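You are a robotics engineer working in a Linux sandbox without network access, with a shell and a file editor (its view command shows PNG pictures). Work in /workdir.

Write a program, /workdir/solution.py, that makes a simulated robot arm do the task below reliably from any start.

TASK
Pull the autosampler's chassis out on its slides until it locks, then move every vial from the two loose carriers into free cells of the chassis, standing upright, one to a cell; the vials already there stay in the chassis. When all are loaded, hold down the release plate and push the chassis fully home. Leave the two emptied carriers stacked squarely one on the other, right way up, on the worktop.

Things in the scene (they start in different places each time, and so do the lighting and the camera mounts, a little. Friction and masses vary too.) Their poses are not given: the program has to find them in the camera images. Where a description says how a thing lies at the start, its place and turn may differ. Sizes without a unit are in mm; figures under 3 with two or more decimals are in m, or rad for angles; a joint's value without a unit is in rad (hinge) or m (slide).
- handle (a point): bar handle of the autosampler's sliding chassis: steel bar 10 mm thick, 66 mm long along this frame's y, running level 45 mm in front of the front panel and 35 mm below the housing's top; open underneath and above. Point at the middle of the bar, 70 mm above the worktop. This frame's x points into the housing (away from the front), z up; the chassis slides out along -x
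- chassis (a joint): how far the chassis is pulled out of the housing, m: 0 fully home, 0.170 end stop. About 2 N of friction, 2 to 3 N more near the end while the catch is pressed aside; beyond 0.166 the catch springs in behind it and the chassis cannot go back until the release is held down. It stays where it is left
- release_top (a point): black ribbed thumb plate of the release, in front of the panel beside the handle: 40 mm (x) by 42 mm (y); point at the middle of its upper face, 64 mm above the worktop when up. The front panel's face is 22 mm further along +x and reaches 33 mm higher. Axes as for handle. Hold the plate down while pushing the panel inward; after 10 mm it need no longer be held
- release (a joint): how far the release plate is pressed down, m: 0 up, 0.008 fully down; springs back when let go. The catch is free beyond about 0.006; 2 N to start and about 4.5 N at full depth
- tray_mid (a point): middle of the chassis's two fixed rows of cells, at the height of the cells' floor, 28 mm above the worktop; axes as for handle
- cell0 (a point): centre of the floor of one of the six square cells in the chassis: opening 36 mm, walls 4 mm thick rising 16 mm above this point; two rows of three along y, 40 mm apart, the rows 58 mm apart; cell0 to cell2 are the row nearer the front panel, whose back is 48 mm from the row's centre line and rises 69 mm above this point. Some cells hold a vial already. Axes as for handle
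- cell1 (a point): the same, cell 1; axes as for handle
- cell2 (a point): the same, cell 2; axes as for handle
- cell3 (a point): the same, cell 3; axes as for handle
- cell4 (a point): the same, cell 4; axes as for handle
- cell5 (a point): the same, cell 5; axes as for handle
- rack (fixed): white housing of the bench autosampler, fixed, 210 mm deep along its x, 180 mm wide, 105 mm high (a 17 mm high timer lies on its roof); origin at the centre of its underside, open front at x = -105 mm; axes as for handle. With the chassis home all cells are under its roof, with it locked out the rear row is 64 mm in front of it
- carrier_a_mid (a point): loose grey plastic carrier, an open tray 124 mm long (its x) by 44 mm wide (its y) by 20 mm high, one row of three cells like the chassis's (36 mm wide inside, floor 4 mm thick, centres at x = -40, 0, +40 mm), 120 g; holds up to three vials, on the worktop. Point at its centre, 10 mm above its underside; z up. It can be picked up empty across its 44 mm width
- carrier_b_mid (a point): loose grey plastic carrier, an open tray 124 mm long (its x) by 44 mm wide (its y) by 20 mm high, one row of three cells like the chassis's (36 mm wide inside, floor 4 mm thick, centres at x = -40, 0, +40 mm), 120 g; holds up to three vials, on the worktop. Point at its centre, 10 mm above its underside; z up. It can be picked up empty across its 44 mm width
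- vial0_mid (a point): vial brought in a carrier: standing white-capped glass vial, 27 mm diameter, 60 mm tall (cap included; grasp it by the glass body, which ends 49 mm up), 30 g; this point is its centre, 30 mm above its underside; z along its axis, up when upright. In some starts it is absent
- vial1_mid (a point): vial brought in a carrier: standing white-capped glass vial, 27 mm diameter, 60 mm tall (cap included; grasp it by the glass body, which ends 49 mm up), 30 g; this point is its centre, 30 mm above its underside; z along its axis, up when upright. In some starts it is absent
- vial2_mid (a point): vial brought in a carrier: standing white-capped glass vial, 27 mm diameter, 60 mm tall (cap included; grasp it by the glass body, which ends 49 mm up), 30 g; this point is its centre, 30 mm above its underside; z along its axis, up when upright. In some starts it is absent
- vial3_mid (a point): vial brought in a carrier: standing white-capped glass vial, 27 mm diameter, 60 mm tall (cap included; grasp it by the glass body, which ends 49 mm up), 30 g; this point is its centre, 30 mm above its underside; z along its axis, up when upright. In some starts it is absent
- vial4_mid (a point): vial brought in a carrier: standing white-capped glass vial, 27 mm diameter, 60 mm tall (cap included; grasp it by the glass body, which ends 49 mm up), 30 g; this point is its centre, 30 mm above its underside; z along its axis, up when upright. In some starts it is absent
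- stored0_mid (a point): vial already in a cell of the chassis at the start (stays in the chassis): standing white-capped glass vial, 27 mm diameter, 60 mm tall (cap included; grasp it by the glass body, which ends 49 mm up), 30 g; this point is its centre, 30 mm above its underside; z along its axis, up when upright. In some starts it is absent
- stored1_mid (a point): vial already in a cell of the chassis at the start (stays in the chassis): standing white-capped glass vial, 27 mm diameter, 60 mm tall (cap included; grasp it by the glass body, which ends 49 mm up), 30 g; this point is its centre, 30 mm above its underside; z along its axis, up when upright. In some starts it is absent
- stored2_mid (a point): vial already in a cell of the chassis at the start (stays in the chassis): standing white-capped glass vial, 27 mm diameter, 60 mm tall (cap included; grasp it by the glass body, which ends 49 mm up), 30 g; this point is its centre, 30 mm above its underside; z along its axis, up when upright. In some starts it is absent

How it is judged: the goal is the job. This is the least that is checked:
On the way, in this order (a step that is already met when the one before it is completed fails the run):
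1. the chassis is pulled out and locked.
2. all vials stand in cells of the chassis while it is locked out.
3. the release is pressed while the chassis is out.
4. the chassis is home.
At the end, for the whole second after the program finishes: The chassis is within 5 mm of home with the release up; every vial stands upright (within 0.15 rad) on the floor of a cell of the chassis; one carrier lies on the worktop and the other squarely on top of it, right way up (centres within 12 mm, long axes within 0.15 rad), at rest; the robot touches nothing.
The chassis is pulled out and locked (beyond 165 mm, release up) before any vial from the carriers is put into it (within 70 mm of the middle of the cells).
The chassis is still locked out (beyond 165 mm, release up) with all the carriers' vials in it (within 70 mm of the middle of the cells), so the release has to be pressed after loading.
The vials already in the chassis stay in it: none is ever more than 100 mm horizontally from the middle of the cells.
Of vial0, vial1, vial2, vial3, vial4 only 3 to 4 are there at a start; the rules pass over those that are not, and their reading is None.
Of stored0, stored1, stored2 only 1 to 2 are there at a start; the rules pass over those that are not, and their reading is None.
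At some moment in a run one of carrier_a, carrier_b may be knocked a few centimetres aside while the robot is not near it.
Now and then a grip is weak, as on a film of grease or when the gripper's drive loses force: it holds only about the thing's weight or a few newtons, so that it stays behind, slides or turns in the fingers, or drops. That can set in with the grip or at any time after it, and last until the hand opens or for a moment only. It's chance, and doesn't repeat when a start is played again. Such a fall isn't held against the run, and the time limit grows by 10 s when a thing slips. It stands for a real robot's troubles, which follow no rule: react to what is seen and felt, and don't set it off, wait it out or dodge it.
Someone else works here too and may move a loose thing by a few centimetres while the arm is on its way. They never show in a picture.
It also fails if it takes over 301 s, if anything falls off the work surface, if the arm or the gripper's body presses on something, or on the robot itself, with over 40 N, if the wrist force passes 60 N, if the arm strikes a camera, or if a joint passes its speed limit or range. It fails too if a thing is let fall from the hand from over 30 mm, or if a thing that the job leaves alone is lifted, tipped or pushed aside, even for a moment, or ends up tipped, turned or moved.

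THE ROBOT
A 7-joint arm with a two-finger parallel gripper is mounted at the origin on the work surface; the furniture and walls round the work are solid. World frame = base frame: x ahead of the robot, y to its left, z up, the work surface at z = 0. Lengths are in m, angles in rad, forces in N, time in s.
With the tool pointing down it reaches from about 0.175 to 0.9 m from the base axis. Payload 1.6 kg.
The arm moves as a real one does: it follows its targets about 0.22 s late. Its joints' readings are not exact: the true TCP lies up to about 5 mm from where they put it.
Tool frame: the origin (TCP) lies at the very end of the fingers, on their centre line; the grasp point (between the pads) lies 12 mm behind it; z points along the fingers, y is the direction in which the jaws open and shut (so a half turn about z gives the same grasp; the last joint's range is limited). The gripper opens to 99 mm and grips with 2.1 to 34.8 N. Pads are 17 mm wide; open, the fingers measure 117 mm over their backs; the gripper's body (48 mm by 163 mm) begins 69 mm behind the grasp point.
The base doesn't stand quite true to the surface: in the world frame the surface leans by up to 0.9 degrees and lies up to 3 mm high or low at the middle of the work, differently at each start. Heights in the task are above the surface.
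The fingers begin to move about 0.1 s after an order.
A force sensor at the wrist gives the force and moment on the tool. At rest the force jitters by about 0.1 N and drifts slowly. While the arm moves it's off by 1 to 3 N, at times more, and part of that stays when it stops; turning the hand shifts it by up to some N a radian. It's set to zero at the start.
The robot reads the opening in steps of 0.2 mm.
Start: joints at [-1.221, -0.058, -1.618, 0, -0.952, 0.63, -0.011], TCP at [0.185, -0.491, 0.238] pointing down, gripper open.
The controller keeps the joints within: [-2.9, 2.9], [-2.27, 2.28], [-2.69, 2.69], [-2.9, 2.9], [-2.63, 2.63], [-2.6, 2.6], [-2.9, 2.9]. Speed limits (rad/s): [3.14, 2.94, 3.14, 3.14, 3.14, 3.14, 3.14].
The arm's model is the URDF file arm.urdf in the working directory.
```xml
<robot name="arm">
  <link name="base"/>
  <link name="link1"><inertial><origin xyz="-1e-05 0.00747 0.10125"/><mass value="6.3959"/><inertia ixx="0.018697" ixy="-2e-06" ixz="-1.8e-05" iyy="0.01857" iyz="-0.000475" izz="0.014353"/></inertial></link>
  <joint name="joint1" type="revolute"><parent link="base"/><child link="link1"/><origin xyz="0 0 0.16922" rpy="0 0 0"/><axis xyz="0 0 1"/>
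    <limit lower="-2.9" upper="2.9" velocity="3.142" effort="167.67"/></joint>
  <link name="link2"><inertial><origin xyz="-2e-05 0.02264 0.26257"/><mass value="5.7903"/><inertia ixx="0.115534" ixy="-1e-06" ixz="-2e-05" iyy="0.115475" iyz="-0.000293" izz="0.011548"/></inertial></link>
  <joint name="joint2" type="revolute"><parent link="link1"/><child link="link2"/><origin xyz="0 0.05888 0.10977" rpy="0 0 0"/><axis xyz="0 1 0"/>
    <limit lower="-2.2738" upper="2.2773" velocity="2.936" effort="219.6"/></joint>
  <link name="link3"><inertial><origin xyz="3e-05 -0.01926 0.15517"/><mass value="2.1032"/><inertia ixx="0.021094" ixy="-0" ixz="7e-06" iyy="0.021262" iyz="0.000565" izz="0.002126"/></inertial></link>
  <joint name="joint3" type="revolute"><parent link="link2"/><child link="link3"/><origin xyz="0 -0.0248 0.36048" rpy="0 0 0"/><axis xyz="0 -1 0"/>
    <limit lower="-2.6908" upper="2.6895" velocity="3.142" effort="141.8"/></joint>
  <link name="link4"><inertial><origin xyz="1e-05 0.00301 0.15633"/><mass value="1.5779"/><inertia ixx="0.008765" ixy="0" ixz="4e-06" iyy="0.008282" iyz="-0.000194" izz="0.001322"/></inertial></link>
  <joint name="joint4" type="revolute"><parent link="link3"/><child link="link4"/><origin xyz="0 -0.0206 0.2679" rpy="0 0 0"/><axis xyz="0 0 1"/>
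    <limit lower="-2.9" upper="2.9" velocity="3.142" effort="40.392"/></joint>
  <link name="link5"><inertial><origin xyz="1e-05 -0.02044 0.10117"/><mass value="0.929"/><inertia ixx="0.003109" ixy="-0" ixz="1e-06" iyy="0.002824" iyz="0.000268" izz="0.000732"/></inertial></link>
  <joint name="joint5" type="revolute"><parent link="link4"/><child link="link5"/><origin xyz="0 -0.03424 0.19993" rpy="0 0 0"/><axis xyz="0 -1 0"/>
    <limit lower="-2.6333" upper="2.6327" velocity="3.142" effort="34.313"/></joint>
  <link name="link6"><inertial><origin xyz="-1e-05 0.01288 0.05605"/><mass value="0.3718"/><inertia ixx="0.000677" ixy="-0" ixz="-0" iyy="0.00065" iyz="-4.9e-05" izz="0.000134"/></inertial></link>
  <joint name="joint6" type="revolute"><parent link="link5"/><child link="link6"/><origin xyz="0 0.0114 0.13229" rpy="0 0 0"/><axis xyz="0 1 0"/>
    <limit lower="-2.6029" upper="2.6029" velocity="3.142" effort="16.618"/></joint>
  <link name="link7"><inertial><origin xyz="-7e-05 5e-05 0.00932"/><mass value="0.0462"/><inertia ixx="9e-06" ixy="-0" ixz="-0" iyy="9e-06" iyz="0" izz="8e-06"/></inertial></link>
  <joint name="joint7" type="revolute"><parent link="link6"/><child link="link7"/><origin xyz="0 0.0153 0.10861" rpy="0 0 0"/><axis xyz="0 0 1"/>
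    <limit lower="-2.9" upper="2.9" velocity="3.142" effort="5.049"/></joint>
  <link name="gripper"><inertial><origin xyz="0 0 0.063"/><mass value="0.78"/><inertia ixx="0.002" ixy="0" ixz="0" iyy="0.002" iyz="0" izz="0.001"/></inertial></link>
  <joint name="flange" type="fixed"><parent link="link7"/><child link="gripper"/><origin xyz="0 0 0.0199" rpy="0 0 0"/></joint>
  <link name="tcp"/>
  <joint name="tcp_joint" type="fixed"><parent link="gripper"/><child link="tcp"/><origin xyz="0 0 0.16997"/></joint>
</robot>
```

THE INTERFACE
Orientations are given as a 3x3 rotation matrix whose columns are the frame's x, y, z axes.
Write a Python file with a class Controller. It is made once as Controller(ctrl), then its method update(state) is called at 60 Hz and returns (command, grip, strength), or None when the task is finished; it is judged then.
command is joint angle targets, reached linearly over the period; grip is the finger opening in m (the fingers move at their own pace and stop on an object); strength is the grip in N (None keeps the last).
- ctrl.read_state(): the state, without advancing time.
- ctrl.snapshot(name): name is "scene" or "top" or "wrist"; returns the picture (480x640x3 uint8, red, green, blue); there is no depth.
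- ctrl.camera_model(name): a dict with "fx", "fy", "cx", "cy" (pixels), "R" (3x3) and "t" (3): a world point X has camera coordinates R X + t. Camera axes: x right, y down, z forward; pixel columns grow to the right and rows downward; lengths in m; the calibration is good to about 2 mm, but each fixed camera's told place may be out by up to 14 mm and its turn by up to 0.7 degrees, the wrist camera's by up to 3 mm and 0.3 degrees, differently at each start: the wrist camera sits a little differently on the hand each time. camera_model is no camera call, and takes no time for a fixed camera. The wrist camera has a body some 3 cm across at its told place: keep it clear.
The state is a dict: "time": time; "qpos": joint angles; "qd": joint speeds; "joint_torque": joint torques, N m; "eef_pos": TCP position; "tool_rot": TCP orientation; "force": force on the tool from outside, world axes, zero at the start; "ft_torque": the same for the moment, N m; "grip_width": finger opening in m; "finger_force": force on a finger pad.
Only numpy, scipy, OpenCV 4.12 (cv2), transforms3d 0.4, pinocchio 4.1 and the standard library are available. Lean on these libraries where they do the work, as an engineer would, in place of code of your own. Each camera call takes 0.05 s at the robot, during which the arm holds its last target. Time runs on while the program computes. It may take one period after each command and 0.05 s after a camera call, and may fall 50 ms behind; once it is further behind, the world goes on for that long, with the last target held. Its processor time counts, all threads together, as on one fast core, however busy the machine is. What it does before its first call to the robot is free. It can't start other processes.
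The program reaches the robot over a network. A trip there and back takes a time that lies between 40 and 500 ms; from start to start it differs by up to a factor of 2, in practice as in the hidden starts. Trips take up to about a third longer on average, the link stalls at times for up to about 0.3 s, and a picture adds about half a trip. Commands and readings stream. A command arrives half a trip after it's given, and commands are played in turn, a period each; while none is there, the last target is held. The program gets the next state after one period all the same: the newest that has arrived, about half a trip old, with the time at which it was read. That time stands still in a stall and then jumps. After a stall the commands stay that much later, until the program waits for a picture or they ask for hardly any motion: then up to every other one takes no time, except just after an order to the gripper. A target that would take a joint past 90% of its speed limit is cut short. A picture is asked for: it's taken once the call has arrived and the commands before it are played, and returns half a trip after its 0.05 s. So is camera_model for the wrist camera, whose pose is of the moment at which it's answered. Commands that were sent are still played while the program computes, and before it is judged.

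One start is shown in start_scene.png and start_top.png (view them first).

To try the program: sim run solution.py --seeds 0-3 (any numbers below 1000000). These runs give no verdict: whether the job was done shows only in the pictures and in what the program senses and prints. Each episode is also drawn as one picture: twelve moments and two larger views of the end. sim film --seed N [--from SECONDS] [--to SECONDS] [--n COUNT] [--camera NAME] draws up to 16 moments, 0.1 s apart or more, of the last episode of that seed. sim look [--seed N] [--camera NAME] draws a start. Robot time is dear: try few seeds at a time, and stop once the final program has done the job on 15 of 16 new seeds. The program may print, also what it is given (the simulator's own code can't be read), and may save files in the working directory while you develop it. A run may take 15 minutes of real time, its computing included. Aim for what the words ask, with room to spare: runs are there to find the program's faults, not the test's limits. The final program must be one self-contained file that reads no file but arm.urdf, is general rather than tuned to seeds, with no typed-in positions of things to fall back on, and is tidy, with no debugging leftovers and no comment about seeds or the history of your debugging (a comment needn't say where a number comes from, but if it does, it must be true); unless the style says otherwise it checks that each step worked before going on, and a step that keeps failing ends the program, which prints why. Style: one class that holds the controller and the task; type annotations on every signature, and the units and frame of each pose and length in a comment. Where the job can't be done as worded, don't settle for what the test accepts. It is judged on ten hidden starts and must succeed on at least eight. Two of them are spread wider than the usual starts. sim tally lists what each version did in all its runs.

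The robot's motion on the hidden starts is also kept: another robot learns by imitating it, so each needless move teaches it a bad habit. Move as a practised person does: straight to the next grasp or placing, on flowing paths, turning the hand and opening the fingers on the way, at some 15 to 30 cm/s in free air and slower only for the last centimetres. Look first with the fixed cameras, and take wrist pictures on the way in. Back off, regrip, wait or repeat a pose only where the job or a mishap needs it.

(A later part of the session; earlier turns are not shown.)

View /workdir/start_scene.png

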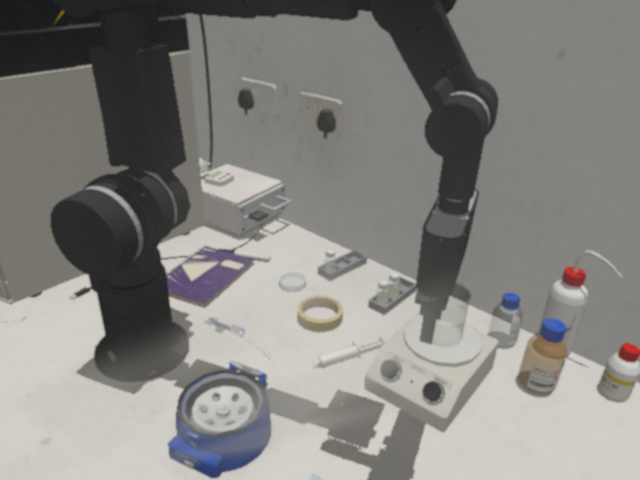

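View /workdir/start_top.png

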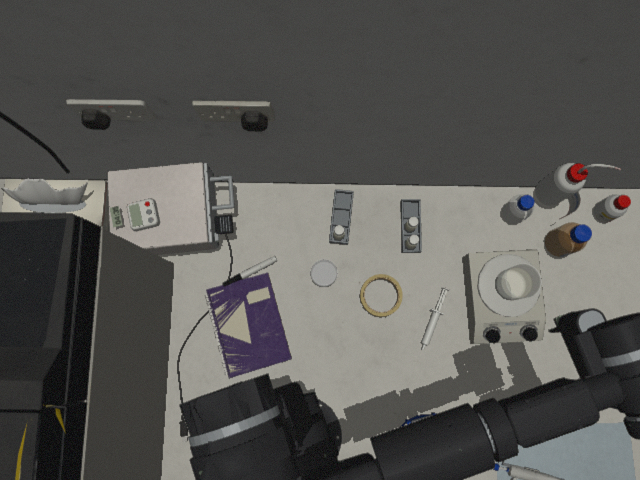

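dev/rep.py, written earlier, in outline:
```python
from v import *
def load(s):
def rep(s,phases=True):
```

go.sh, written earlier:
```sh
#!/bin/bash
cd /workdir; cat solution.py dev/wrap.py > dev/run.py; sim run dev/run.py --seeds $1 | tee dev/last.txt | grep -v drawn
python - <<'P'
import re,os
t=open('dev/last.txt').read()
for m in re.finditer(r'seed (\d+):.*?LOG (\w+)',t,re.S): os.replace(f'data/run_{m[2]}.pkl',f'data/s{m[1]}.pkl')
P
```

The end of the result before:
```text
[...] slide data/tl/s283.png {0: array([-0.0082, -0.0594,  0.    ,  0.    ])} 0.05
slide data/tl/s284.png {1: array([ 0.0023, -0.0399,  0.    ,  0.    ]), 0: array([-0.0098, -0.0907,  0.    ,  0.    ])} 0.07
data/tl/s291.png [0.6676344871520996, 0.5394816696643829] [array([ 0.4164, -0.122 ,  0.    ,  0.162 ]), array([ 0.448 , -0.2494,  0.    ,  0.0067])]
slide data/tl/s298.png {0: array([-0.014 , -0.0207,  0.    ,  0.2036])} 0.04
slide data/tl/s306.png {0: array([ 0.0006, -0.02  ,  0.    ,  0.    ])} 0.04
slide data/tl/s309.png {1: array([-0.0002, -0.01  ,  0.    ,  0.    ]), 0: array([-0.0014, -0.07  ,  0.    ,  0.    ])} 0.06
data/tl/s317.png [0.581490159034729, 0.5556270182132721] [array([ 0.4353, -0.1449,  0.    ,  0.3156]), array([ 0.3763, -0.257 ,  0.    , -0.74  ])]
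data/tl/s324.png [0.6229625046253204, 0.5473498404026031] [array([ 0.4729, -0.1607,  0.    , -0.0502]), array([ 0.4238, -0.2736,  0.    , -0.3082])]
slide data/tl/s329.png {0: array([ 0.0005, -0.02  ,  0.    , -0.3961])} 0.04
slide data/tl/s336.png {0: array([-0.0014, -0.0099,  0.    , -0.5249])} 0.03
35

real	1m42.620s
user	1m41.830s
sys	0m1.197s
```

```bash
cd /workdir && cat dev/t3.py; python dev/t3.py | grep -v ^slide
```

View /workdir/start_scene.png

View /workdir/start_top.png

```text
from v import *
ims=[];dbg=[]
for f in sorted(glob.glob('data/tl/*')):
    im=cv2.imread(f)[...,::-1].copy(); v=c.make_view(im,D['top'][1])
    try: c.chassis=p=c.find_chassis(v); fs=c.find_carriers(v)
    except RuntimeError as e: print(f,e); continue
    fs.sort(key=lambda x:-x[1]); c.carriers=fs; ms=[c.fit(v,c.carrier_edges,x,.002,0,False)[1] for x in fs]
    if min(ms)<.56: print(f,ms,fs)
    st=[]
    for x in fs: st.append(c.maybe_filled(v,x)); dbg+=list(zip(*getattr(c,'dbg',([],[]))))
    if np.sum(st)<3: print('count',f,st)
    if c.in_the_way(fs[0],st[0]):
        t=time.process_time(); c.clutter=c.find_clutter(v); pl=c.plan_slides(); g=fs[0]+pl[0]; g2=fs[1]+pl[1] if 1 in pl else None; print('slide',f,pl,round(time.process_time()-t,2))
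        o=big(im,1.5)
        for q in c.project(v,c.clutter): o[min(719,int(q[1]*1.5)),int(q[0]*1.5)]=(255,0,0)
        for x in (g,g2):
            if x is not None: draw(o,v,c.carrier_edges,x,1.5,(0,255,0))
        draw(o,v,c.front_edges,np.r_[c.point(p,(-.17,0,0)),p[3]],1.5,(0,0,255))
        ims.append(o[250:490,400:730])
print(len(ims)); sheet(ims,6,'m1.png')
if dbg:
  o=np.full((500,700,3),255,'uint8')
  for a,b in dbg: cv2.circle(o,(int(350+a*300),int(500-b*500)),2,(0,0,0),-1)
  cv2.line(o,(275,0),(275,500),(0,0,255));cv2.line(o,(0,250),(700,250),(0,0,255));cv2.imwrite('m2.png',o)
data/tl/look_100.png [0.6896128058433533, 0.5481739938259125] [array([ 0.397 , -0.2142,  0.    , -0.2942]), array([ 0.4467, -0.3542,  0.    , -0.09  ])]
data/tl/look_91.png [0.6721659004688263, 0.5513641238212585] [array([ 0.4278, -0.121 ,  0.    ,  0.0125]), array([ 0.4322, -0.3082,  0.    ,  0.1805])]
data/tl/s291.png [0.6676344871520996, 0.5394816696643829] [array([ 0.4164, -0.122 ,  0.    ,  0.162 ]), array([ 0.448 , -0.2494,  0.    ,  0.0067])]
data/tl/s317.png [0.581490159034729, 0.5556270182132721] [array([ 0.4353, -0.1449,  0.    ,  0.3156]), array([ 0.3763, -0.257 ,  0.    , -0.74  ])]
data/tl/s324.png [0.6229625046253204, 0.5473498404026031] [array([ 0.4729, -0.1607,  0.    , -0.0502]), array([ 0.4238, -0.2736,  0.    , -0.3082])]
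35
```

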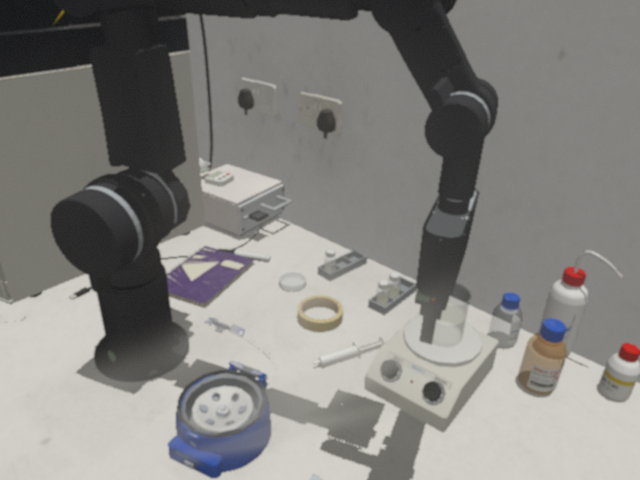

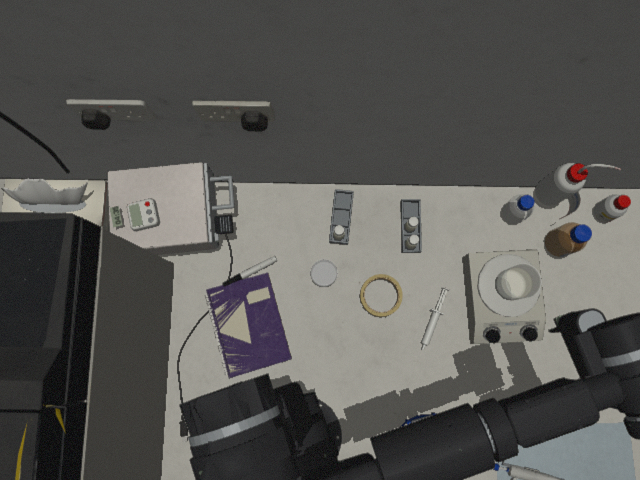

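```bash
cd /workdir && dev/go.sh 400-404
```

```text
seed 400: ran (53.07 s, 1.6 s of it while the program computed)
  peaks (forces smoothed over 0.04 s; joint_speed as a share of its limit): {'wrist_N': 12.78, 'joint_speed': 0.28}
  printed:
    LOG 76004043
    Job done.
seed 401: ran (55.51 s, 1.77 s of it while the program computed)
  peaks (forces smoothed over 0.04 s; joint_speed as a share of its limit): {'wrist_N': 15.49, 'joint_speed': 0.33}
  printed:
    LOG a0fd82a5
    Job done.
seed 402: ran (58.73 s, 1.73 s of it while the program computed)
  peaks (forces smoothed over 0.04 s; joint_speed as a share of its limit): {'wrist_N': 16.55, 'joint_speed': 0.54}
  printed:
    LOG dabfea98
    Job done.
seed 403: ran (64.63 s, 2.27 s of it while the program computed)
  peaks (forces smoothed over 0.04 s; joint_speed as a share of its limit): {'wrist_N': 13.66, 'joint_speed': 0.32}; upsets: ['carrier_a knocked at 6.7 s']
  printed:
    LOG 63b2a51b
    Job done.
seed 404: ran (53.38 s, 1.64 s of it while the program computed)
  peaks (forces smoothed over 0.04 s; joint_speed as a share of its limit): {'wrist_N': 12.87, 'joint_speed': 0.49}
  printed:
    LOG e73559d9
    Job done.
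5 run
```

```bash
cd /workdir && cat dev/last.txt | grep drawn; python dev/rep.py 403 | cut -c1-150
```

```text
seed 400 drawn, picture: /workdir/pics/film_25_400.png
seed 401 drawn, picture: /workdir/pics/film_25_401.png
seed 402 drawn, picture: /workdir/pics/film_25_402.png
seed 403 drawn, picture: /workdir/pics/film_25_403.png
seed 404 drawn, picture: /workdir/pics/film_25_404.png
  0.23 PIC top 
  0.58 PIC wrist update
          fit cap_edges maybe_filled [ 0.4558 -0.1773  0.064   0.    ] d [ 0.5 -1.5  0.   0. ] 0.84
          fit cap_edges maybe_filled [ 0.4918 -0.1708  0.064   0.    ] d [-3.5  5.3  0.   0. ] 0.27
          fit cap_edges maybe_filled [ 0.5343 -0.1779  0.064   0.    ] d [-1.  -1.5  0.   0. ] 0.71
          fit cap_edges maybe_filled [ 0.3489 -0.2911  0.064   0.    ] d [ 4.  -1.5  0.   0. ] 0.84
          fit cap_edges maybe_filled [ 0.3839 -0.294   0.064   0.    ] d [-0.5  1.7  0.   0. ] 0.32
          fit cap_edges maybe_filled [ 0.4289 -0.3044  0.064   0.    ] d [ 5.  -2.5  0.   0. ] 0.73
  0.00 open_chassis/move                                            [ 0.1852 -0.4908  0.2378] w0.0991 prevpeak 0.0 [0. 0. 0.]
  4.40 open_chassis/look/arrive/until                               [0.453  0.0653 0.1671] w0.0341 prevpeak 3.6 [-0.  -0.6 -0. ]
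  5.30 PIC wrist open_chassis
          fit closed_edges open_chassis [ 0.5219  0.1667 -0.0005  1.6621] d [-1.1 15.  -0.5  5.6] 0.58
  5.02 open_chassis/move                                            [0.4918 0.1465 0.1554] w0.0341 prevpeak 2.7 [-0.2 -1.6 -0.6]
  6.26 open_chassis/arrive/until                                    [0.5213 0.1647 0.103 ] w0.0341 prevpeak 2.1 [-0.2 -0.9  0. ]
  6.59 open_chassis/close/until                                     [0.5245 0.1666 0.0639] w0.0341 prevpeak 2.8 [-0.7 -1.6 -0.4]
  7.01 open_chassis/move                                            [0.5259 0.1669 0.0611] w0.0098 prevpeak 2.0 [-0.4 -2.8  1.6]
  8.54 open_chassis/feel                                            [0.5407 0.0145 0.0613] w0.0098 prevpeak 8.8 [-0.7  5.   5.8]
  8.81 open_chassis/let_go/until                                    [ 0.5424 -0.0037  0.0612] w0.0102 prevpeak 11.5 [ 0.1 10.1  6. ]
  8.94 empty_carrier/see_carrier/move                               [ 0.5425 -0.0043  0.0612] w0.0113 prevpeak 12.6 [-0.8 10.3  6.8]
 10.22 empty_carrier/see_carrier/look/arrive/until                  [ 0.5032 -0.1039  0.1074] w0.0299 prevpeak 12.4 [ 0.4 -2.7  0.4]
 10.93 PIC wrist see_carrier
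          fit carrier_edges locate_carrier [ 0.491  -0.158  -0.0005 -0.0271] d [ -3.3   3.    0.  -19.6] 0.61
          fit carrier_edges locate_carrier [ 0.491  -0.158  -0.0005 -0.0271] d [ -3.3   3.    0.  -19.6] 0.61
          fit cap_edges vial_in [ 0.4512 -0.155   0.0635  0.    ] d [0.2 2.  0.  0. ] 0.80
          fit cap_edges vial_in [ 0.5297 -0.1561  0.0635  0.    ] d [-1.2  3.   0.   0. ] 0.80
 10.64 empty_carrier/pick_vial/take/move                            [ 0.4806 -0.1583  0.1051] w0.0399 prevpeak 2.8 [-0.3 -1.5 -0.6]
 11.94 empty_carrier/pick_vial/take/arrive/until                    [ 0.4594 -0.156   0.074 ] w0.0399 prevpeak 3.2 [ 0.  -1.6 -1. ]
 12.29 empty_carrier/pick_vial/take/close/until                     [ 0.4547 -0.1543  0.0364] w0.0399 prevpeak 2.6 [ 0.4 -1.6 -0.5]
 12.64 empty_carrier/place_vial/move                                [ 0.4558 -0.1549  0.0343] w0.0265 prevpeak 2.0 [-0.4 -1.4  0.6]
 14.46 empty_carrier/place_vial/look/arrive/until                   [0.4402 0.0539 0.1516] w0.0265 prevpeak 6.5 [-0.3 -1.3 -0.6]
 15.21 PIC wrist place_vial
          fit cap_edges held_vial [0.4291 0.1173 0.18   0.    ] d [-1.  0.  0.  0.] 0.67
          fit open_edges see_cells [ 0.5362 -0.0028 -0.0005  1.6568] d [-1.3 -0.2  0.  -5.3] 0.60
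          fit cap_edges vial_in [0.4627 0.091  0.0875 0.    ] d [ 0.  -1.3  0.   0. ] 0.79
 14.91 empty_carrier/place_vial/move                                [0.4342 0.1156 0.1502] w0.0265 prevpeak 2.2 [-0.1 -1.6  0. ]
 16.54 empty_carrier/place_vial/until                               [0.4628 0.1506 0.0807] w0.0265 prevpeak 3.1 [-0.2 -1.6 -0.7]
 16.92 empty_carrier/place_vial/let_go/until                        [0.4627 0.1504 0.0596] w0.0265 prevpeak 2.7 [-0.5 -2.  -0.9]
 17.19 empty_carrier/see_carrier/move                               [0.463  0.1506 0.058 ] w0.0284 prevpeak 2.3 [ 0.  -1.5 -0.2]
 19.00 empty_carrier/see_carrier/look/arrive/until                  [ 0.4717 -0.0426  0.1165] w0.0399 prevpeak 3.9 [-0.4  0.3  0.5]
 19.93 PIC wrist see_carrier
          fit carrier_edges locate_carrier [ 0.4913 -0.1581  0.     -0.0304] d [ 0.3 -0.   0.5 -3.3] 0.66
          fit cap_edges vial_in [ 0.5297 -0.1563  0.064   0.    ] d [-1.5  3.   0.   0. ] 0.80
 19.68 empty_carrier/pick_vial/take/move                            [ 0.4759 -0.1548  0.1048] w0.0399 prevpeak 3.4 [ 0.1 -1.9 -0.6]
 20.96 empty_carrier/pick_vial/take/arrive/until                    [ 0.5285 -0.1567  0.0708] w0.0399 prevpeak 3.2 [ 0.9 -1.8 -0.1]
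 21.29 empty_carrier/pick_vial/take/close/until                     [ 0.533  -0.1555  0.0372] w0.0399 prevpeak 2.3 [ 0.3 -1.4 -0.3]
 21.66 empty_carrier/place_vial/move                                [ 0.5342 -0.1561  0.0349] w0.0265 prevpeak 1.9 [ 0.  -1.6  1.7]
 23.43 empty_carrier/place_vial/look/arrive/until                   [0.5402 0.0308 0.1523] w0.0265 prevpeak 6.5 [ 0.7 -1.8 -1.3]
 24.24 PIC wrist place_vial
          fit cap_edges held_vial [0.538  0.0975 0.182  0.    ] d [-0.5 -0.5  0.   0. ] 0.64
 23.96 empty_carrier/place_vial/move                                [0.5422 0.0962 0.1518] w0.0265 prevpeak 3.1 [-0.7 -1.5 -0.8]
 25.28 empty_carrier/place_vial/until                               [0.5464 0.0999 0.0977] w0.0265 prevpeak 2.7 [-1.  -1.3 -0.3]
 25.79 empty_carrier/place_vial/let_go/until                        [0.5469 0.1    0.0598] w0.0265 prevpeak 2.6 [-0.2 -1.7 -0.7]
 26.09 empty_carrier/see_carrier/move                               [0.5472 0.1001 0.058 ] w0.0295 prevpeak 2.1 [-0.3 -1.8 -0.3]
 28.30 empty_carrier/see_carrier/look/arrive/until                  [ 0.4035 -0.2084  0.1119] w0.0399 prevpeak 3.4 [-0.1 -2.1  0.4]
 29.12 PIC wrist see_carrier
          fit carrier_edges locate_carrier [ 0.3886 -0.2888  0.0015 -0.1648] d [ 5.3 -8.   2.  -9.8] 0.56
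          fit carrier_edges locate_carrier [ 0.3886 -0.2888  0.0015 -0.1648] d [ 5.3 -8.   2.  -9.8] 0.56
          fit cap_edges vial_in [ 0.3509 -0.2819  0.0655  0.    ] d [1.8 0.3 0.  0. ] 0.86
          fit cap_edges vial_in [ 0.4293 -0.2946  0.0655  0.    ] d [1.3 0.7 0.  0. ] 0.79
 28.82 empty_carrier/pick_vial/take/move                            [ 0.37   -0.276   0.1052] w0.0399 prevpeak 2.5 [-0.4 -1.3 -0.3]
 30.19 empty_carrier/pick_vial/take/arrive/until                    [ 0.3563 -0.2819  0.073 ] w0.0399 prevpeak 2.5 [-0.7 -1.4  0.1]
 30.52 empty_carrier/pick_vial/take/close/until                     [ 0.3532 -0.2809  0.0382] w0.0399 prevpeak 2.3 [-0.2 -1.8 -1. ]
 30.88 empty_carrier/place_vial/move                                [ 0.354  -0.282   0.0358] w0.0261 prevpeak 2.3 [-0.6 -2.   1.1]
 33.18 empty_carrier/place_vial/look/arrive/until                   [0.4813 0.0389 0.1529] w0.0261 prevpeak 7.0 [-1.3 -2.2 -1.4]
 33.92 PIC wrist place_vial
          fit cap_edges held_vial [0.4999 0.0947 0.1826 0.    ] d [0.2 0.  0.  0. ] 0.68
 33.65 empty_carrier/place_vial/move                                [0.5015 0.0931 0.1518] w0.0261 prevpeak 2.9 [-0.3 -1.8 -0.7]
 35.00 empty_carrier/place_vial/until                               [0.5043 0.0957 0.0777] w0.0261 prevpeak 3.2 [ 0.1 -1.9 -1.1]
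 35.35 empty_carrier/place_vial/let_go/until                        [0.505  0.0959 0.0593] w0.0261 prevpeak 2.5 [-0.2 -1.9 -0.9]
 35.62 empty_carrier/see_carrier/move                               [0.5054 0.096  0.0576] w0.0280 prevpeak 2.1 [-0.6 -1.8 -0.1]
 37.78 empty_carrier/see_carrier/look/arrive/until                  [ 0.3943 -0.229   0.1115] w0.0399 prevpeak 3.6 [ 0.1 -1.3 -0.5]
 38.53 PIC wrist see_carrier
          fit carrier_edges locate_carrier [ 0.3889 -0.2888  0.0015 -0.1648] d [0.2 0.  0.  0. ] 0.63
          fit cap_edges vial_in [ 0.4293 -0.2946  0.0655  0.    ] d [1.  0.8 0.  0. ] 0.84
 38.24 empty_carrier/pick_vial/take/move                            [ 0.3746 -0.2837  0.1068] w0.0399 prevpeak 3.1 [-0.3 -1.3 -0.8]
 39.62 empty_carrier/pick_vial/take/arrive/until                    [ 0.4281 -0.2942  0.073 ] w0.0399 prevpeak 2.7 [-0.8 -0.9  0.5]
 39.98 empty_carrier/pick_vial/take/close/until                     [ 0.4312 -0.2942  0.0381] w0.0399 prevpeak 2.5 [-0.7 -1.2 -0.3]
 40.31 empty_carrier/place_vial/move                                [ 0.4323 -0.2948  0.036 ] w0.0291 prevpeak 1.9 [-0.3 -1.6  0.2]
 42.79 empty_carrier/place_vial/look/arrive/until                   [0.4846 0.0625 0.1523] w0.0263 prevpeak 6.6 [ 0.6 -2.9 -1.4]
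 43.64 PIC wrist place_vial
          fit cap_edges held_vial [0.4959 0.1522 0.1825 0.    ] d [ 1.  -0.3  0.   0. ] 0.64
 43.37 empty_carrier/place_vial/move                                [0.4969 0.1509 0.1516] w0.0263 prevpeak 3.9 [-0.4 -2.  -0.8]
 44.62 empty_carrier/place_vial/until                               [0.4989 0.1538 0.0838] w0.0263 prevpeak 3.1 [-0.  -1.6 -0.7]
 45.04 empty_carrier/place_vial/let_go/until                        [0.499  0.1539 0.0596] w0.0263 prevpeak 2.4 [-0.  -1.7 -1.1]
 45.33 check_load/move                                              [0.4996 0.1541 0.0577] w0.0284 prevpeak 2.5 [-0.5 -2.  -0.7]
 46.28 check_load/look/arrive/until                                 [0.4879 0.1486 0.1274] w0.0399 prevpeak 2.5 [ 0.7 -2.3  0.6]
 47.14 PIC wrist check_load
          fit open_edges see_cells [ 0.5361 -0.0035  0.      1.6568] d [-0.1 -0.7  0.5  0. ] 0.59
          fit cap_edges vial_in [0.5419 0.0999 0.088  0.    ] d [-0.5  1.5  0.   0. ] 0.86
          fit cap_edges vial_in [0.5012 0.0945 0.088  0.    ] d [-1.2 -0.5  0.   0. ] 0.81
          fit cap_edges vial_in [0.4624 0.0903 0.088  0.    ] d [-0.2 -1.3  0.   0. ] 0.78
          fit cap_edges vial_in [0.497  0.1525 0.088  0.    ] d [-0.5 -0.3  0.   0. ] 0.85
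          fit cap_edges vial_in [0.4582 0.1491 0.088  0.    ] d [ 0.5 -0.3  0.   0. ] 0.82
 46.86 close_chassis/move                                           [0.4354 0.1203 0.1505] w0.0201 prevpeak 2.8 [ 0.1 -1.7 -0. ]
 48.54 close_chassis/arrive/until                                   [0.4652 0.0051 0.1105] w0.0201 prevpeak 3.1 [-0.5 -2.4 -0.7]
 48.88 close_chassis/press_release/feel                             [0.4635 0.0123 0.0735] w0.0201 prevpeak 3.1 [-0.4 -2.  -0.9]
 50.19 close_chassis/press_release/move                             [0.4647 0.0133 0.059 ] w0.0201 prevpeak 5.8 [-0.2 -2.1  5.8]
 50.27 close_chassis/feel                                           [0.4647 0.0133 0.0588] w0.0201 prevpeak 7.8 [-1.  -2.3  7.9]
 51.57 close_chassis/move                                           [0.463  0.0315 0.0589] w0.0201 prevpeak 11.7 [-0.  -4.1  5.6]
 52.90 close_chassis/feel                                           [0.4521 0.1365 0.0698] w0.0201 prevpeak 9.0 [-0.2 -4.6 -2.1]
 53.69 stack_carriers/see_carrier/move                              [0.4485 0.1868 0.0706] w0.0199 prevpeak 10.4 [ -0.5 -11.6  -0.1]
 55.54 stack_carriers/see_carrier/look/arrive/until                 [ 0.4734 -0.0995  0.1091] w0.0545 prevpeak 14.3 [-0.1 -2.5 -0.7]
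 56.25 PIC wrist see_carrier
          fit carrier_edges locate_carrier [ 0.4913 -0.1581  0.     -0.0304] d [0. 0. 0. 0.] 0.70
 55.98 stack_carriers/take/move                                     [ 0.4763 -0.1548  0.1058] w0.0600 prevpeak 2.6 [ 0.2 -1.5  0. ]
 57.15 stack_carriers/take/arrive/until                             [ 0.4912 -0.1583  0.05  ] w0.0600 prevpeak 2.8 [ 0.6 -1.5 -0.6]
 57.48 stack_carriers/take/close/until                              [ 0.4938 -0.1577  0.0121] w0.0600 prevpeak 2.8 [ 0.  -1.8 -0.9]
 57.85 stack_carriers/set_on_lower/move                             [ 0.4955 -0.1582  0.0099] w0.0439 prevpeak 2.0 [-1.7 -1.5  6.4]
 59.00 stack_carriers/set_on_lower/look/arrive/until                [ 0.4333 -0.1901  0.0895] w0.0439 prevpeak 9.6 [-0.3 -1.7 -1.5]
 59.71 PIC wrist set_on_lower
          fit carrier_edges set_on_lower [ 0.3815 -0.2113  0.0825 -0.1648] d [-1.7  0.   0.   0. ] 0.39
          fit carrier_edges locate_carrier [ 0.3879 -0.2884  0.002  -0.1648] d [-0.9  0.4  0.5  0. ] 0.62
          fit carrier_edges locate_carrier [ 0.3879 -0.2884  0.002  -0.1648] d [-0.9  0.4  0.5  0. ] 0.62
 59.42 stack_carriers/set_on_lower/move                             [ 0.3891 -0.2114  0.0921] w0.0439 prevpeak 3.1 [-0.6 -1.2 -1.5]
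 61.07 stack_carriers/set_on_lower/until                            [ 0.3912 -0.2872  0.06  ] w0.0439 prevpeak 3.1 [-0.7 -1.4 -1.4]
 61.50 stack_carriers/let_go/until                                  [ 0.3917 -0.289   0.0324] w0.0439 prevpeak 2.4 [-0.3 -1.1 -1. ]
 61.78 stack_carriers/see_carrier/move                              [ 0.3919 -0.2893  0.0315] w0.0449 prevpeak 5.1 [-0.1 -1.3 -0.6]
 62.49 stack_carriers/see_carrier/look/arrive/until                 [ 0.3873 -0.2877  0.0746] w0.0581 prevpeak 2.8 [ 0.2 -2.2 -1.7]
 63.19 PIC wrist see_carrier
          fit carrier_edges locate_carrier [ 0.3872 -0.2886  0.022  -0.1648] d [-0.7 -0.2  0.   0. ] 0.68
 62.88                                                              [ 0.3749 -0.2864  0.1249] w0.0600 prevpeak 2.8 [-0.2 -1.5 -0.4]
```

```bash
cd /workdir && cat > dev/drop.py <<'E'

_Log=Controller
class Controller(_Log):
    _n=0
    def place_vial(s):
        import random
        t=[0]; lim=(55,80,100,35)[s._n%4]; s._n+=1
        def stop():
            t[0]+=1
            if t[0]==lim: s.opening=0.031
            if t[0]==lim+25: s.opening=0.0
            return s.vial_lost()
        yield from s.move((s.over_chassis(OVERVIEW,s.hand[4]),FAST),stop=stop)
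        yield from s.until(lambda: False,1.0)
        s.opening=0.04
        view=yield from s.look()
        s.ctrl.snapshot('top')
        return True
    def check_load(s):
        yield from s.move((s.shifted(s.hand,(-.1,-.1,.05)),FAST))
        view=yield from s.look()
        s.ctrl.snapshot('top')
        raise RuntimeError('x')
E
cat > dev/go2.sh <<'E'
#!/bin/bash
cd /workdir; cat solution.py dev/wrap.py $2 > dev/run.py; sim run dev/run.py --seeds $1 | tee dev/last.txt | grep -v drawn
python - <<'P'
import re,os
t=open('dev/last.txt').read()
for m in re.finditer(r'seed (\d+):.*?LOG (\w+)',t,re.S): os.replace(f'data/run_{m[2]}.pkl',f'data/s{m[1]}.pkl')
P
E
chmod +x dev/go2.sh; dev/go2.sh 405-406 dev/drop.py; python dev/rep.py 405 x >/dev/null; cp m1.png m2.png;  python dev/rep.py 406 x > /dev/null
```

```text
seed 405: ran (40.22 s, 1.03 s of it while the program computed)
  peaks (forces smoothed over 0.04 s; joint_speed as a share of its limit): {'wrist_N': 20.86, 'joint_speed': 0.34}
  printed:
    LOG 658806a1
    Stopped: x.
seed 406: ran (30.82 s, 1.02 s of it while the program computed)
  peaks (forces smoothed over 0.04 s; joint_speed as a share of its limit): {'wrist_N': 13.31, 'joint_speed': 0.46}; upsets: ['carrier_b knocked at 20.1 s']
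  printed:
    LOG fc9250b7
    The carrier has moved; following it.
    Stopped: x.
2 run
```

View /workdir/m2.png

View /workdir/m1.png

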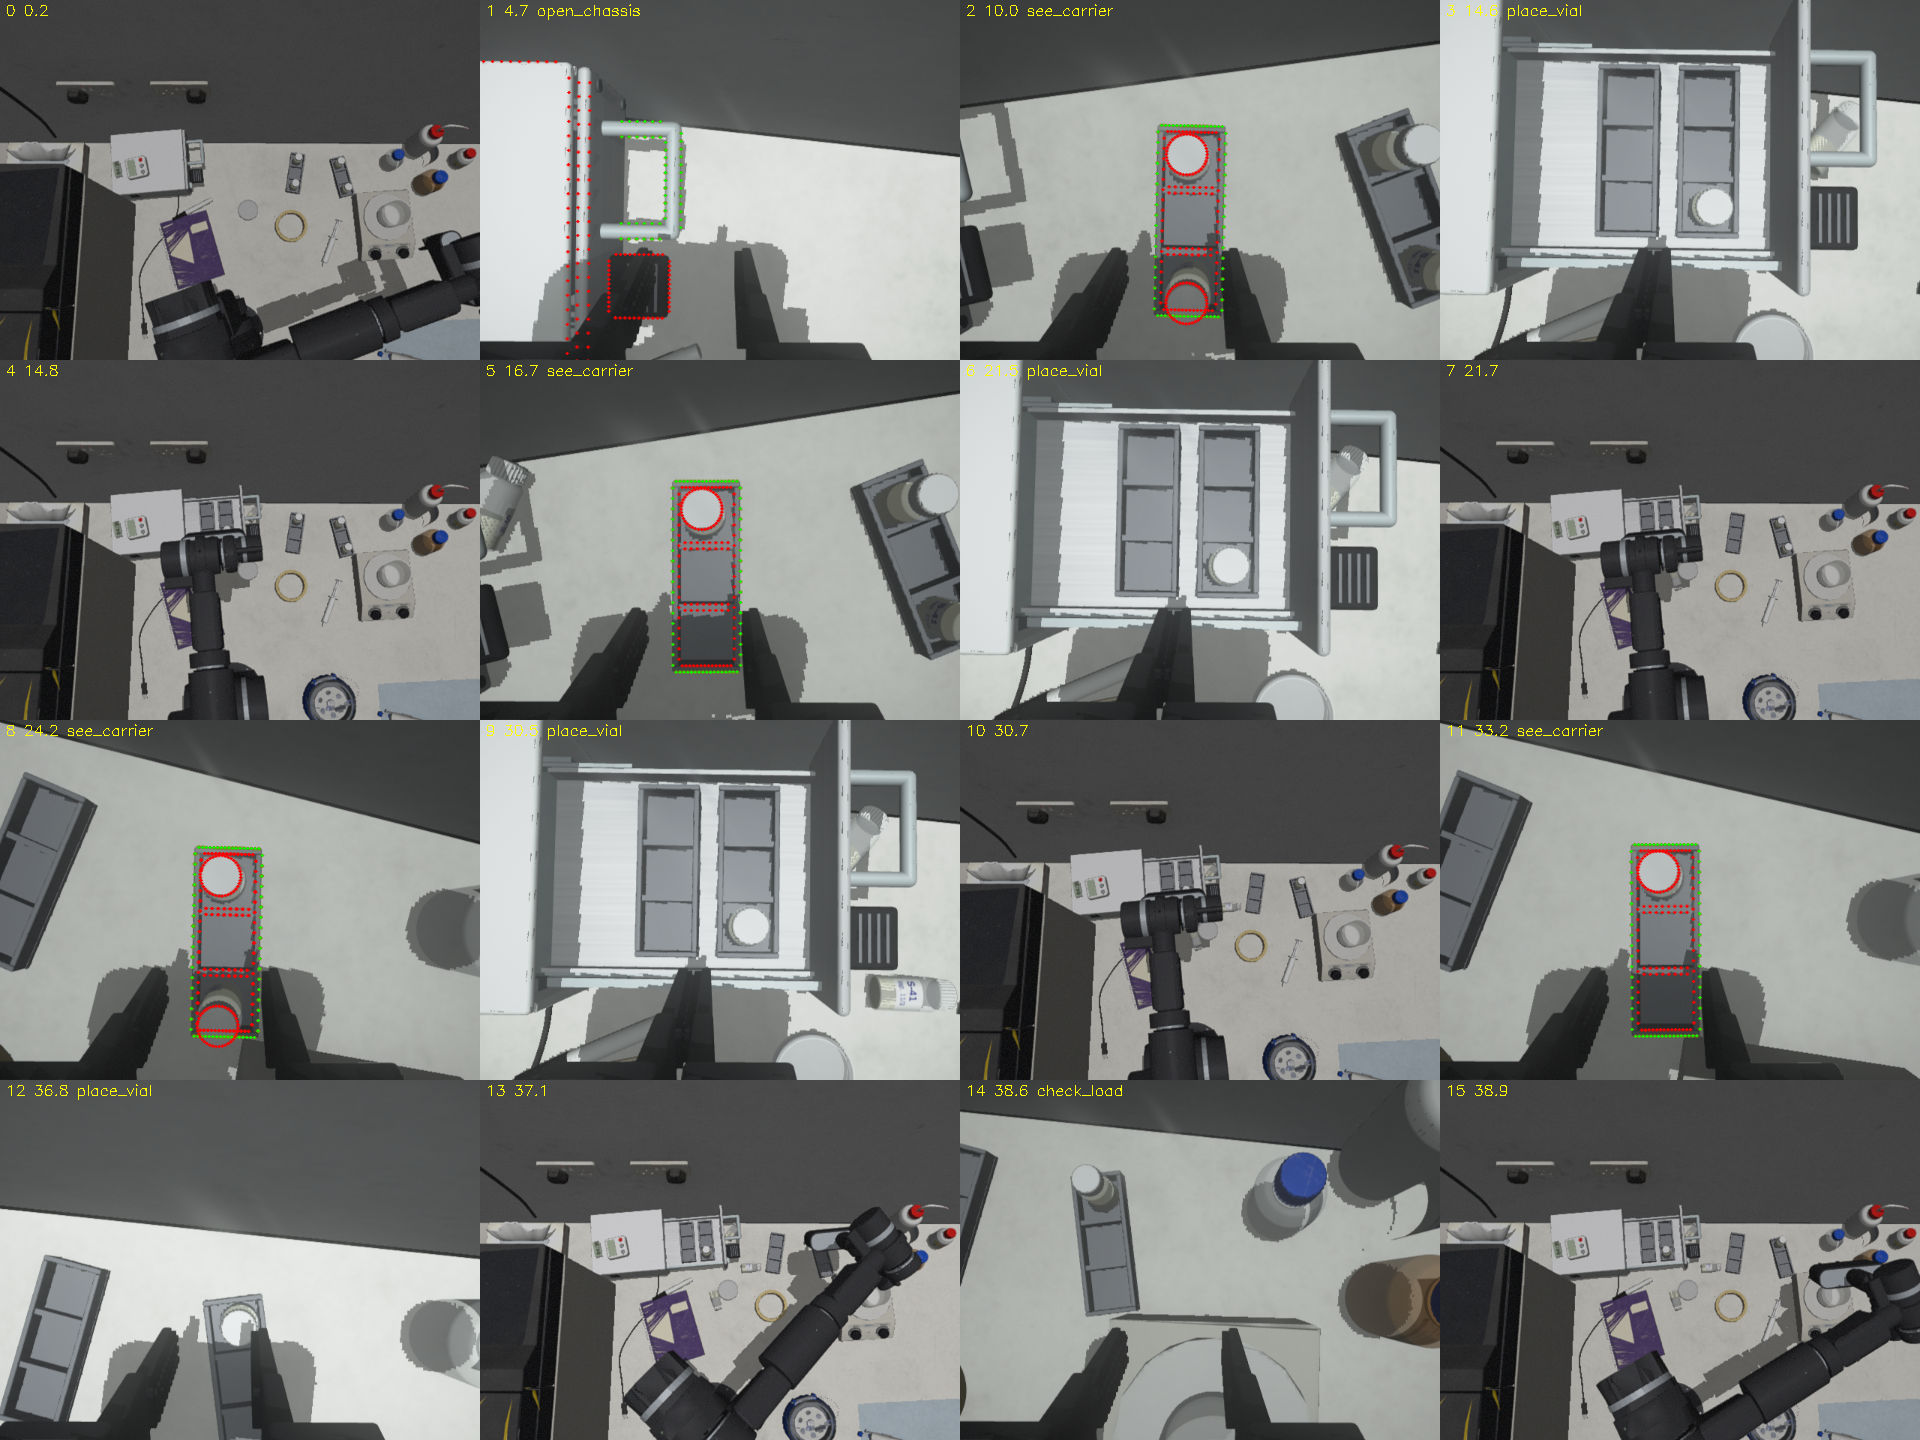

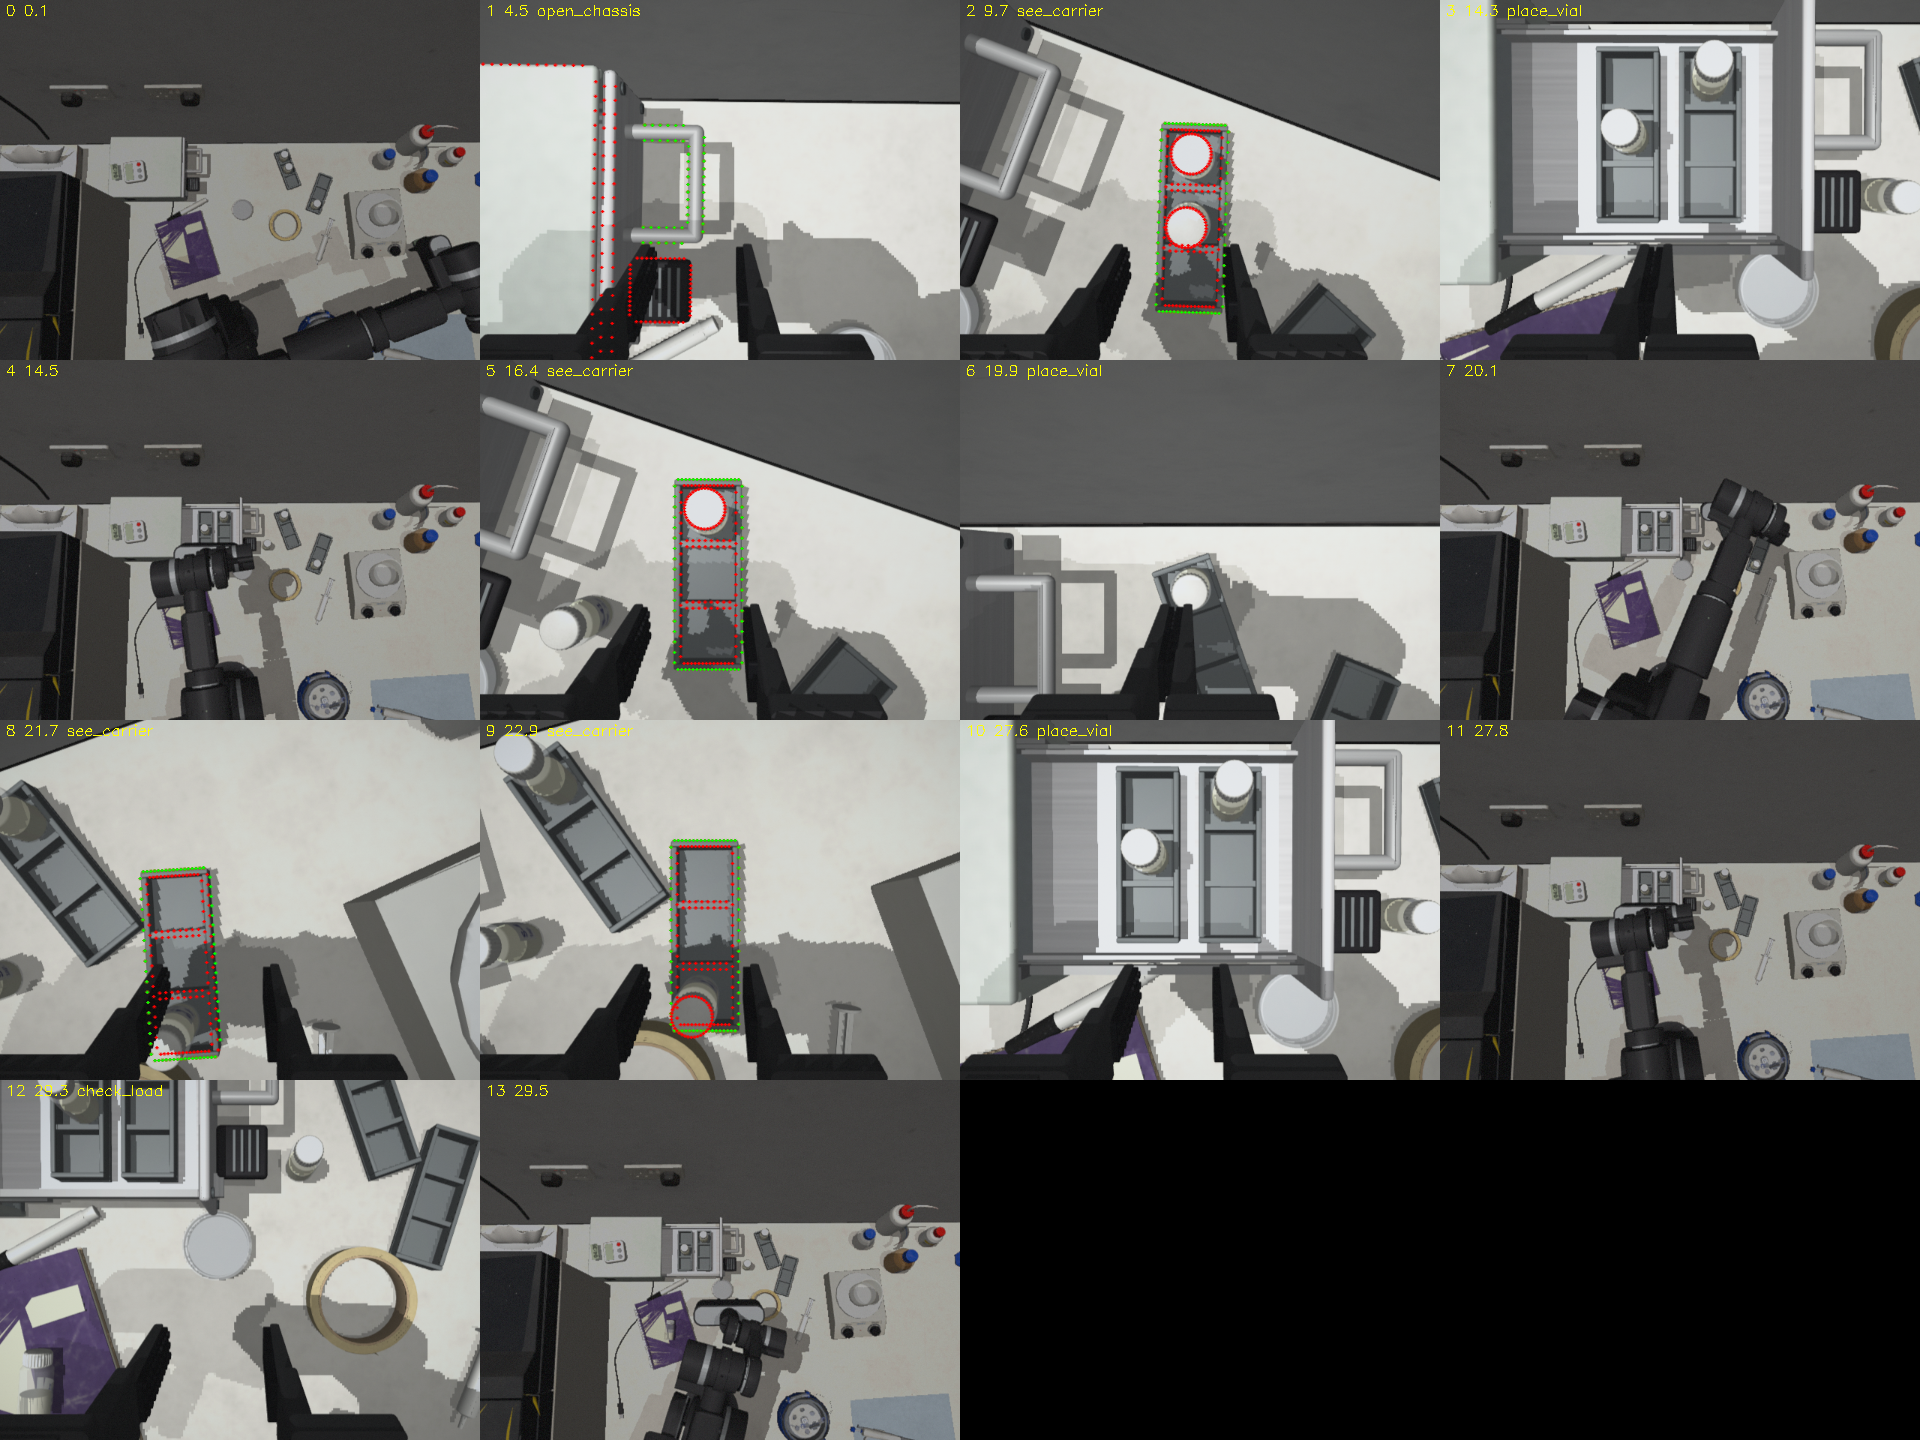

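```bash
cd /workdir && cat > dev/weak.py <<'E'
from rep import *
import os
for f in sorted(glob.glob('data/s*.pkl'),key=os.path.getmtime):
    s=f[6:-4]
    try: L=[r for r in load(s) if r[0]=='st']
    except Exception as e: continue
    if not L: continue
    grips=[];cur=[]
    for r in L:
        if r[4]==0: cur.append(r)
        elif cur: grips.append(cur);cur=[]
    out=[]
    for g in grips:
        ff=np.array([r[1]['finger_force'] for r in g]); t=np.array([r[1]['time'] for r in g])
        on=np.argmax(ff>0.05); k=ff[on+20:]
        if len(k): out.append('%.1f/%.1f%s'%(np.median(k),k.min(),'(t%.1f+%.1f)'%(t[on],t[on+20+np.argmin(k)]-t[on]) if k.min()<4.5 else ''))
    print(s,out)
E
python dev/weak.py
```

```text
3 ['6.0/5.9', '8.0/8.0', '6.9/6.9', '8.0/8.0', '8.0/8.0']
0 ['6.0/5.6', '8.0/8.0', '8.0/8.0', '8.0/8.0', '14.0/14.0']
1 ['6.0/5.9', '8.0/8.0', '8.0/8.0', '8.0/8.0', '8.0/8.0', '14.0/14.0']
2 ['6.0/5.7', '8.0/8.0', '8.0/8.0', '8.0/8.0', '8.0/8.0', '14.0/14.0']
4 ['18.0/18.0', '6.0/5.6', '8.0/8.0', '8.0/8.0', '8.0/8.0', '14.0/14.0']
252 ['18.0/18.0', '6.0/5.7', '8.0/8.0', '8.0/8.0', '8.0/8.0', '14.0/14.0']
5 ['6.0/5.9', '8.0/8.0', '8.0/8.0', '8.0/8.0', '8.0/8.0', '14.0/14.0']
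284 ['18.0/18.0', '18.0/18.0', '6.0/5.6', '8.0/8.0', '8.0/8.0', '8.0/8.0', '8.0/8.0', '14.0/14.0']
111 ['6.0/5.6', '8.0/8.0', '8.0/8.0', '8.0/8.0', '14.0/14.0']
260 ['6.0/6.0', '8.0/8.0', '1.3/0.0(t21.6+0.6)', '8.0/8.0', '8.0/8.0', '0.0/0.0(t51.9+0.6)', '14.0/10.6', '13.9/13.9']
400 ['6.0/5.9', '8.0/8.0', '8.0/8.0', '8.0/8.0', '14.0/14.0']
401 ['18.0/18.0', '6.0/5.7', '8.0/8.0', '8.0/8.0', '8.0/8.0', '14.0/14.0']
402 ['6.0/5.6', '8.0/3.2(t11.8+0.4)', '8.0/8.0', '8.0/8.0', '8.0/8.0', '14.0/14.0']
403 ['6.0/5.6', '8.0/8.0', '8.0/8.0', '8.0/8.0', '8.0/8.0', '14.0/14.0']
404 ['6.0/6.0', '8.0/8.0', '7.9/7.9', '8.0/8.0', '14.0/14.0']
406 ['6.0/6.0', '8.0/8.0', '0.0/0.0(t12.6+0.4)', '0.0/0.0(t18.1+0.6)', '8.0/8.0']
405 ['6.0/5.6', '8.0/8.0', '0.0/0.0(t12.9+0.3)', '8.0/8.0', '0.0/0.0(t20.2+0.3)', '8.0/8.0', '0.0/0.0(t29.0+0.3)', '2.4/1.5(t35.0+0.5)']
```

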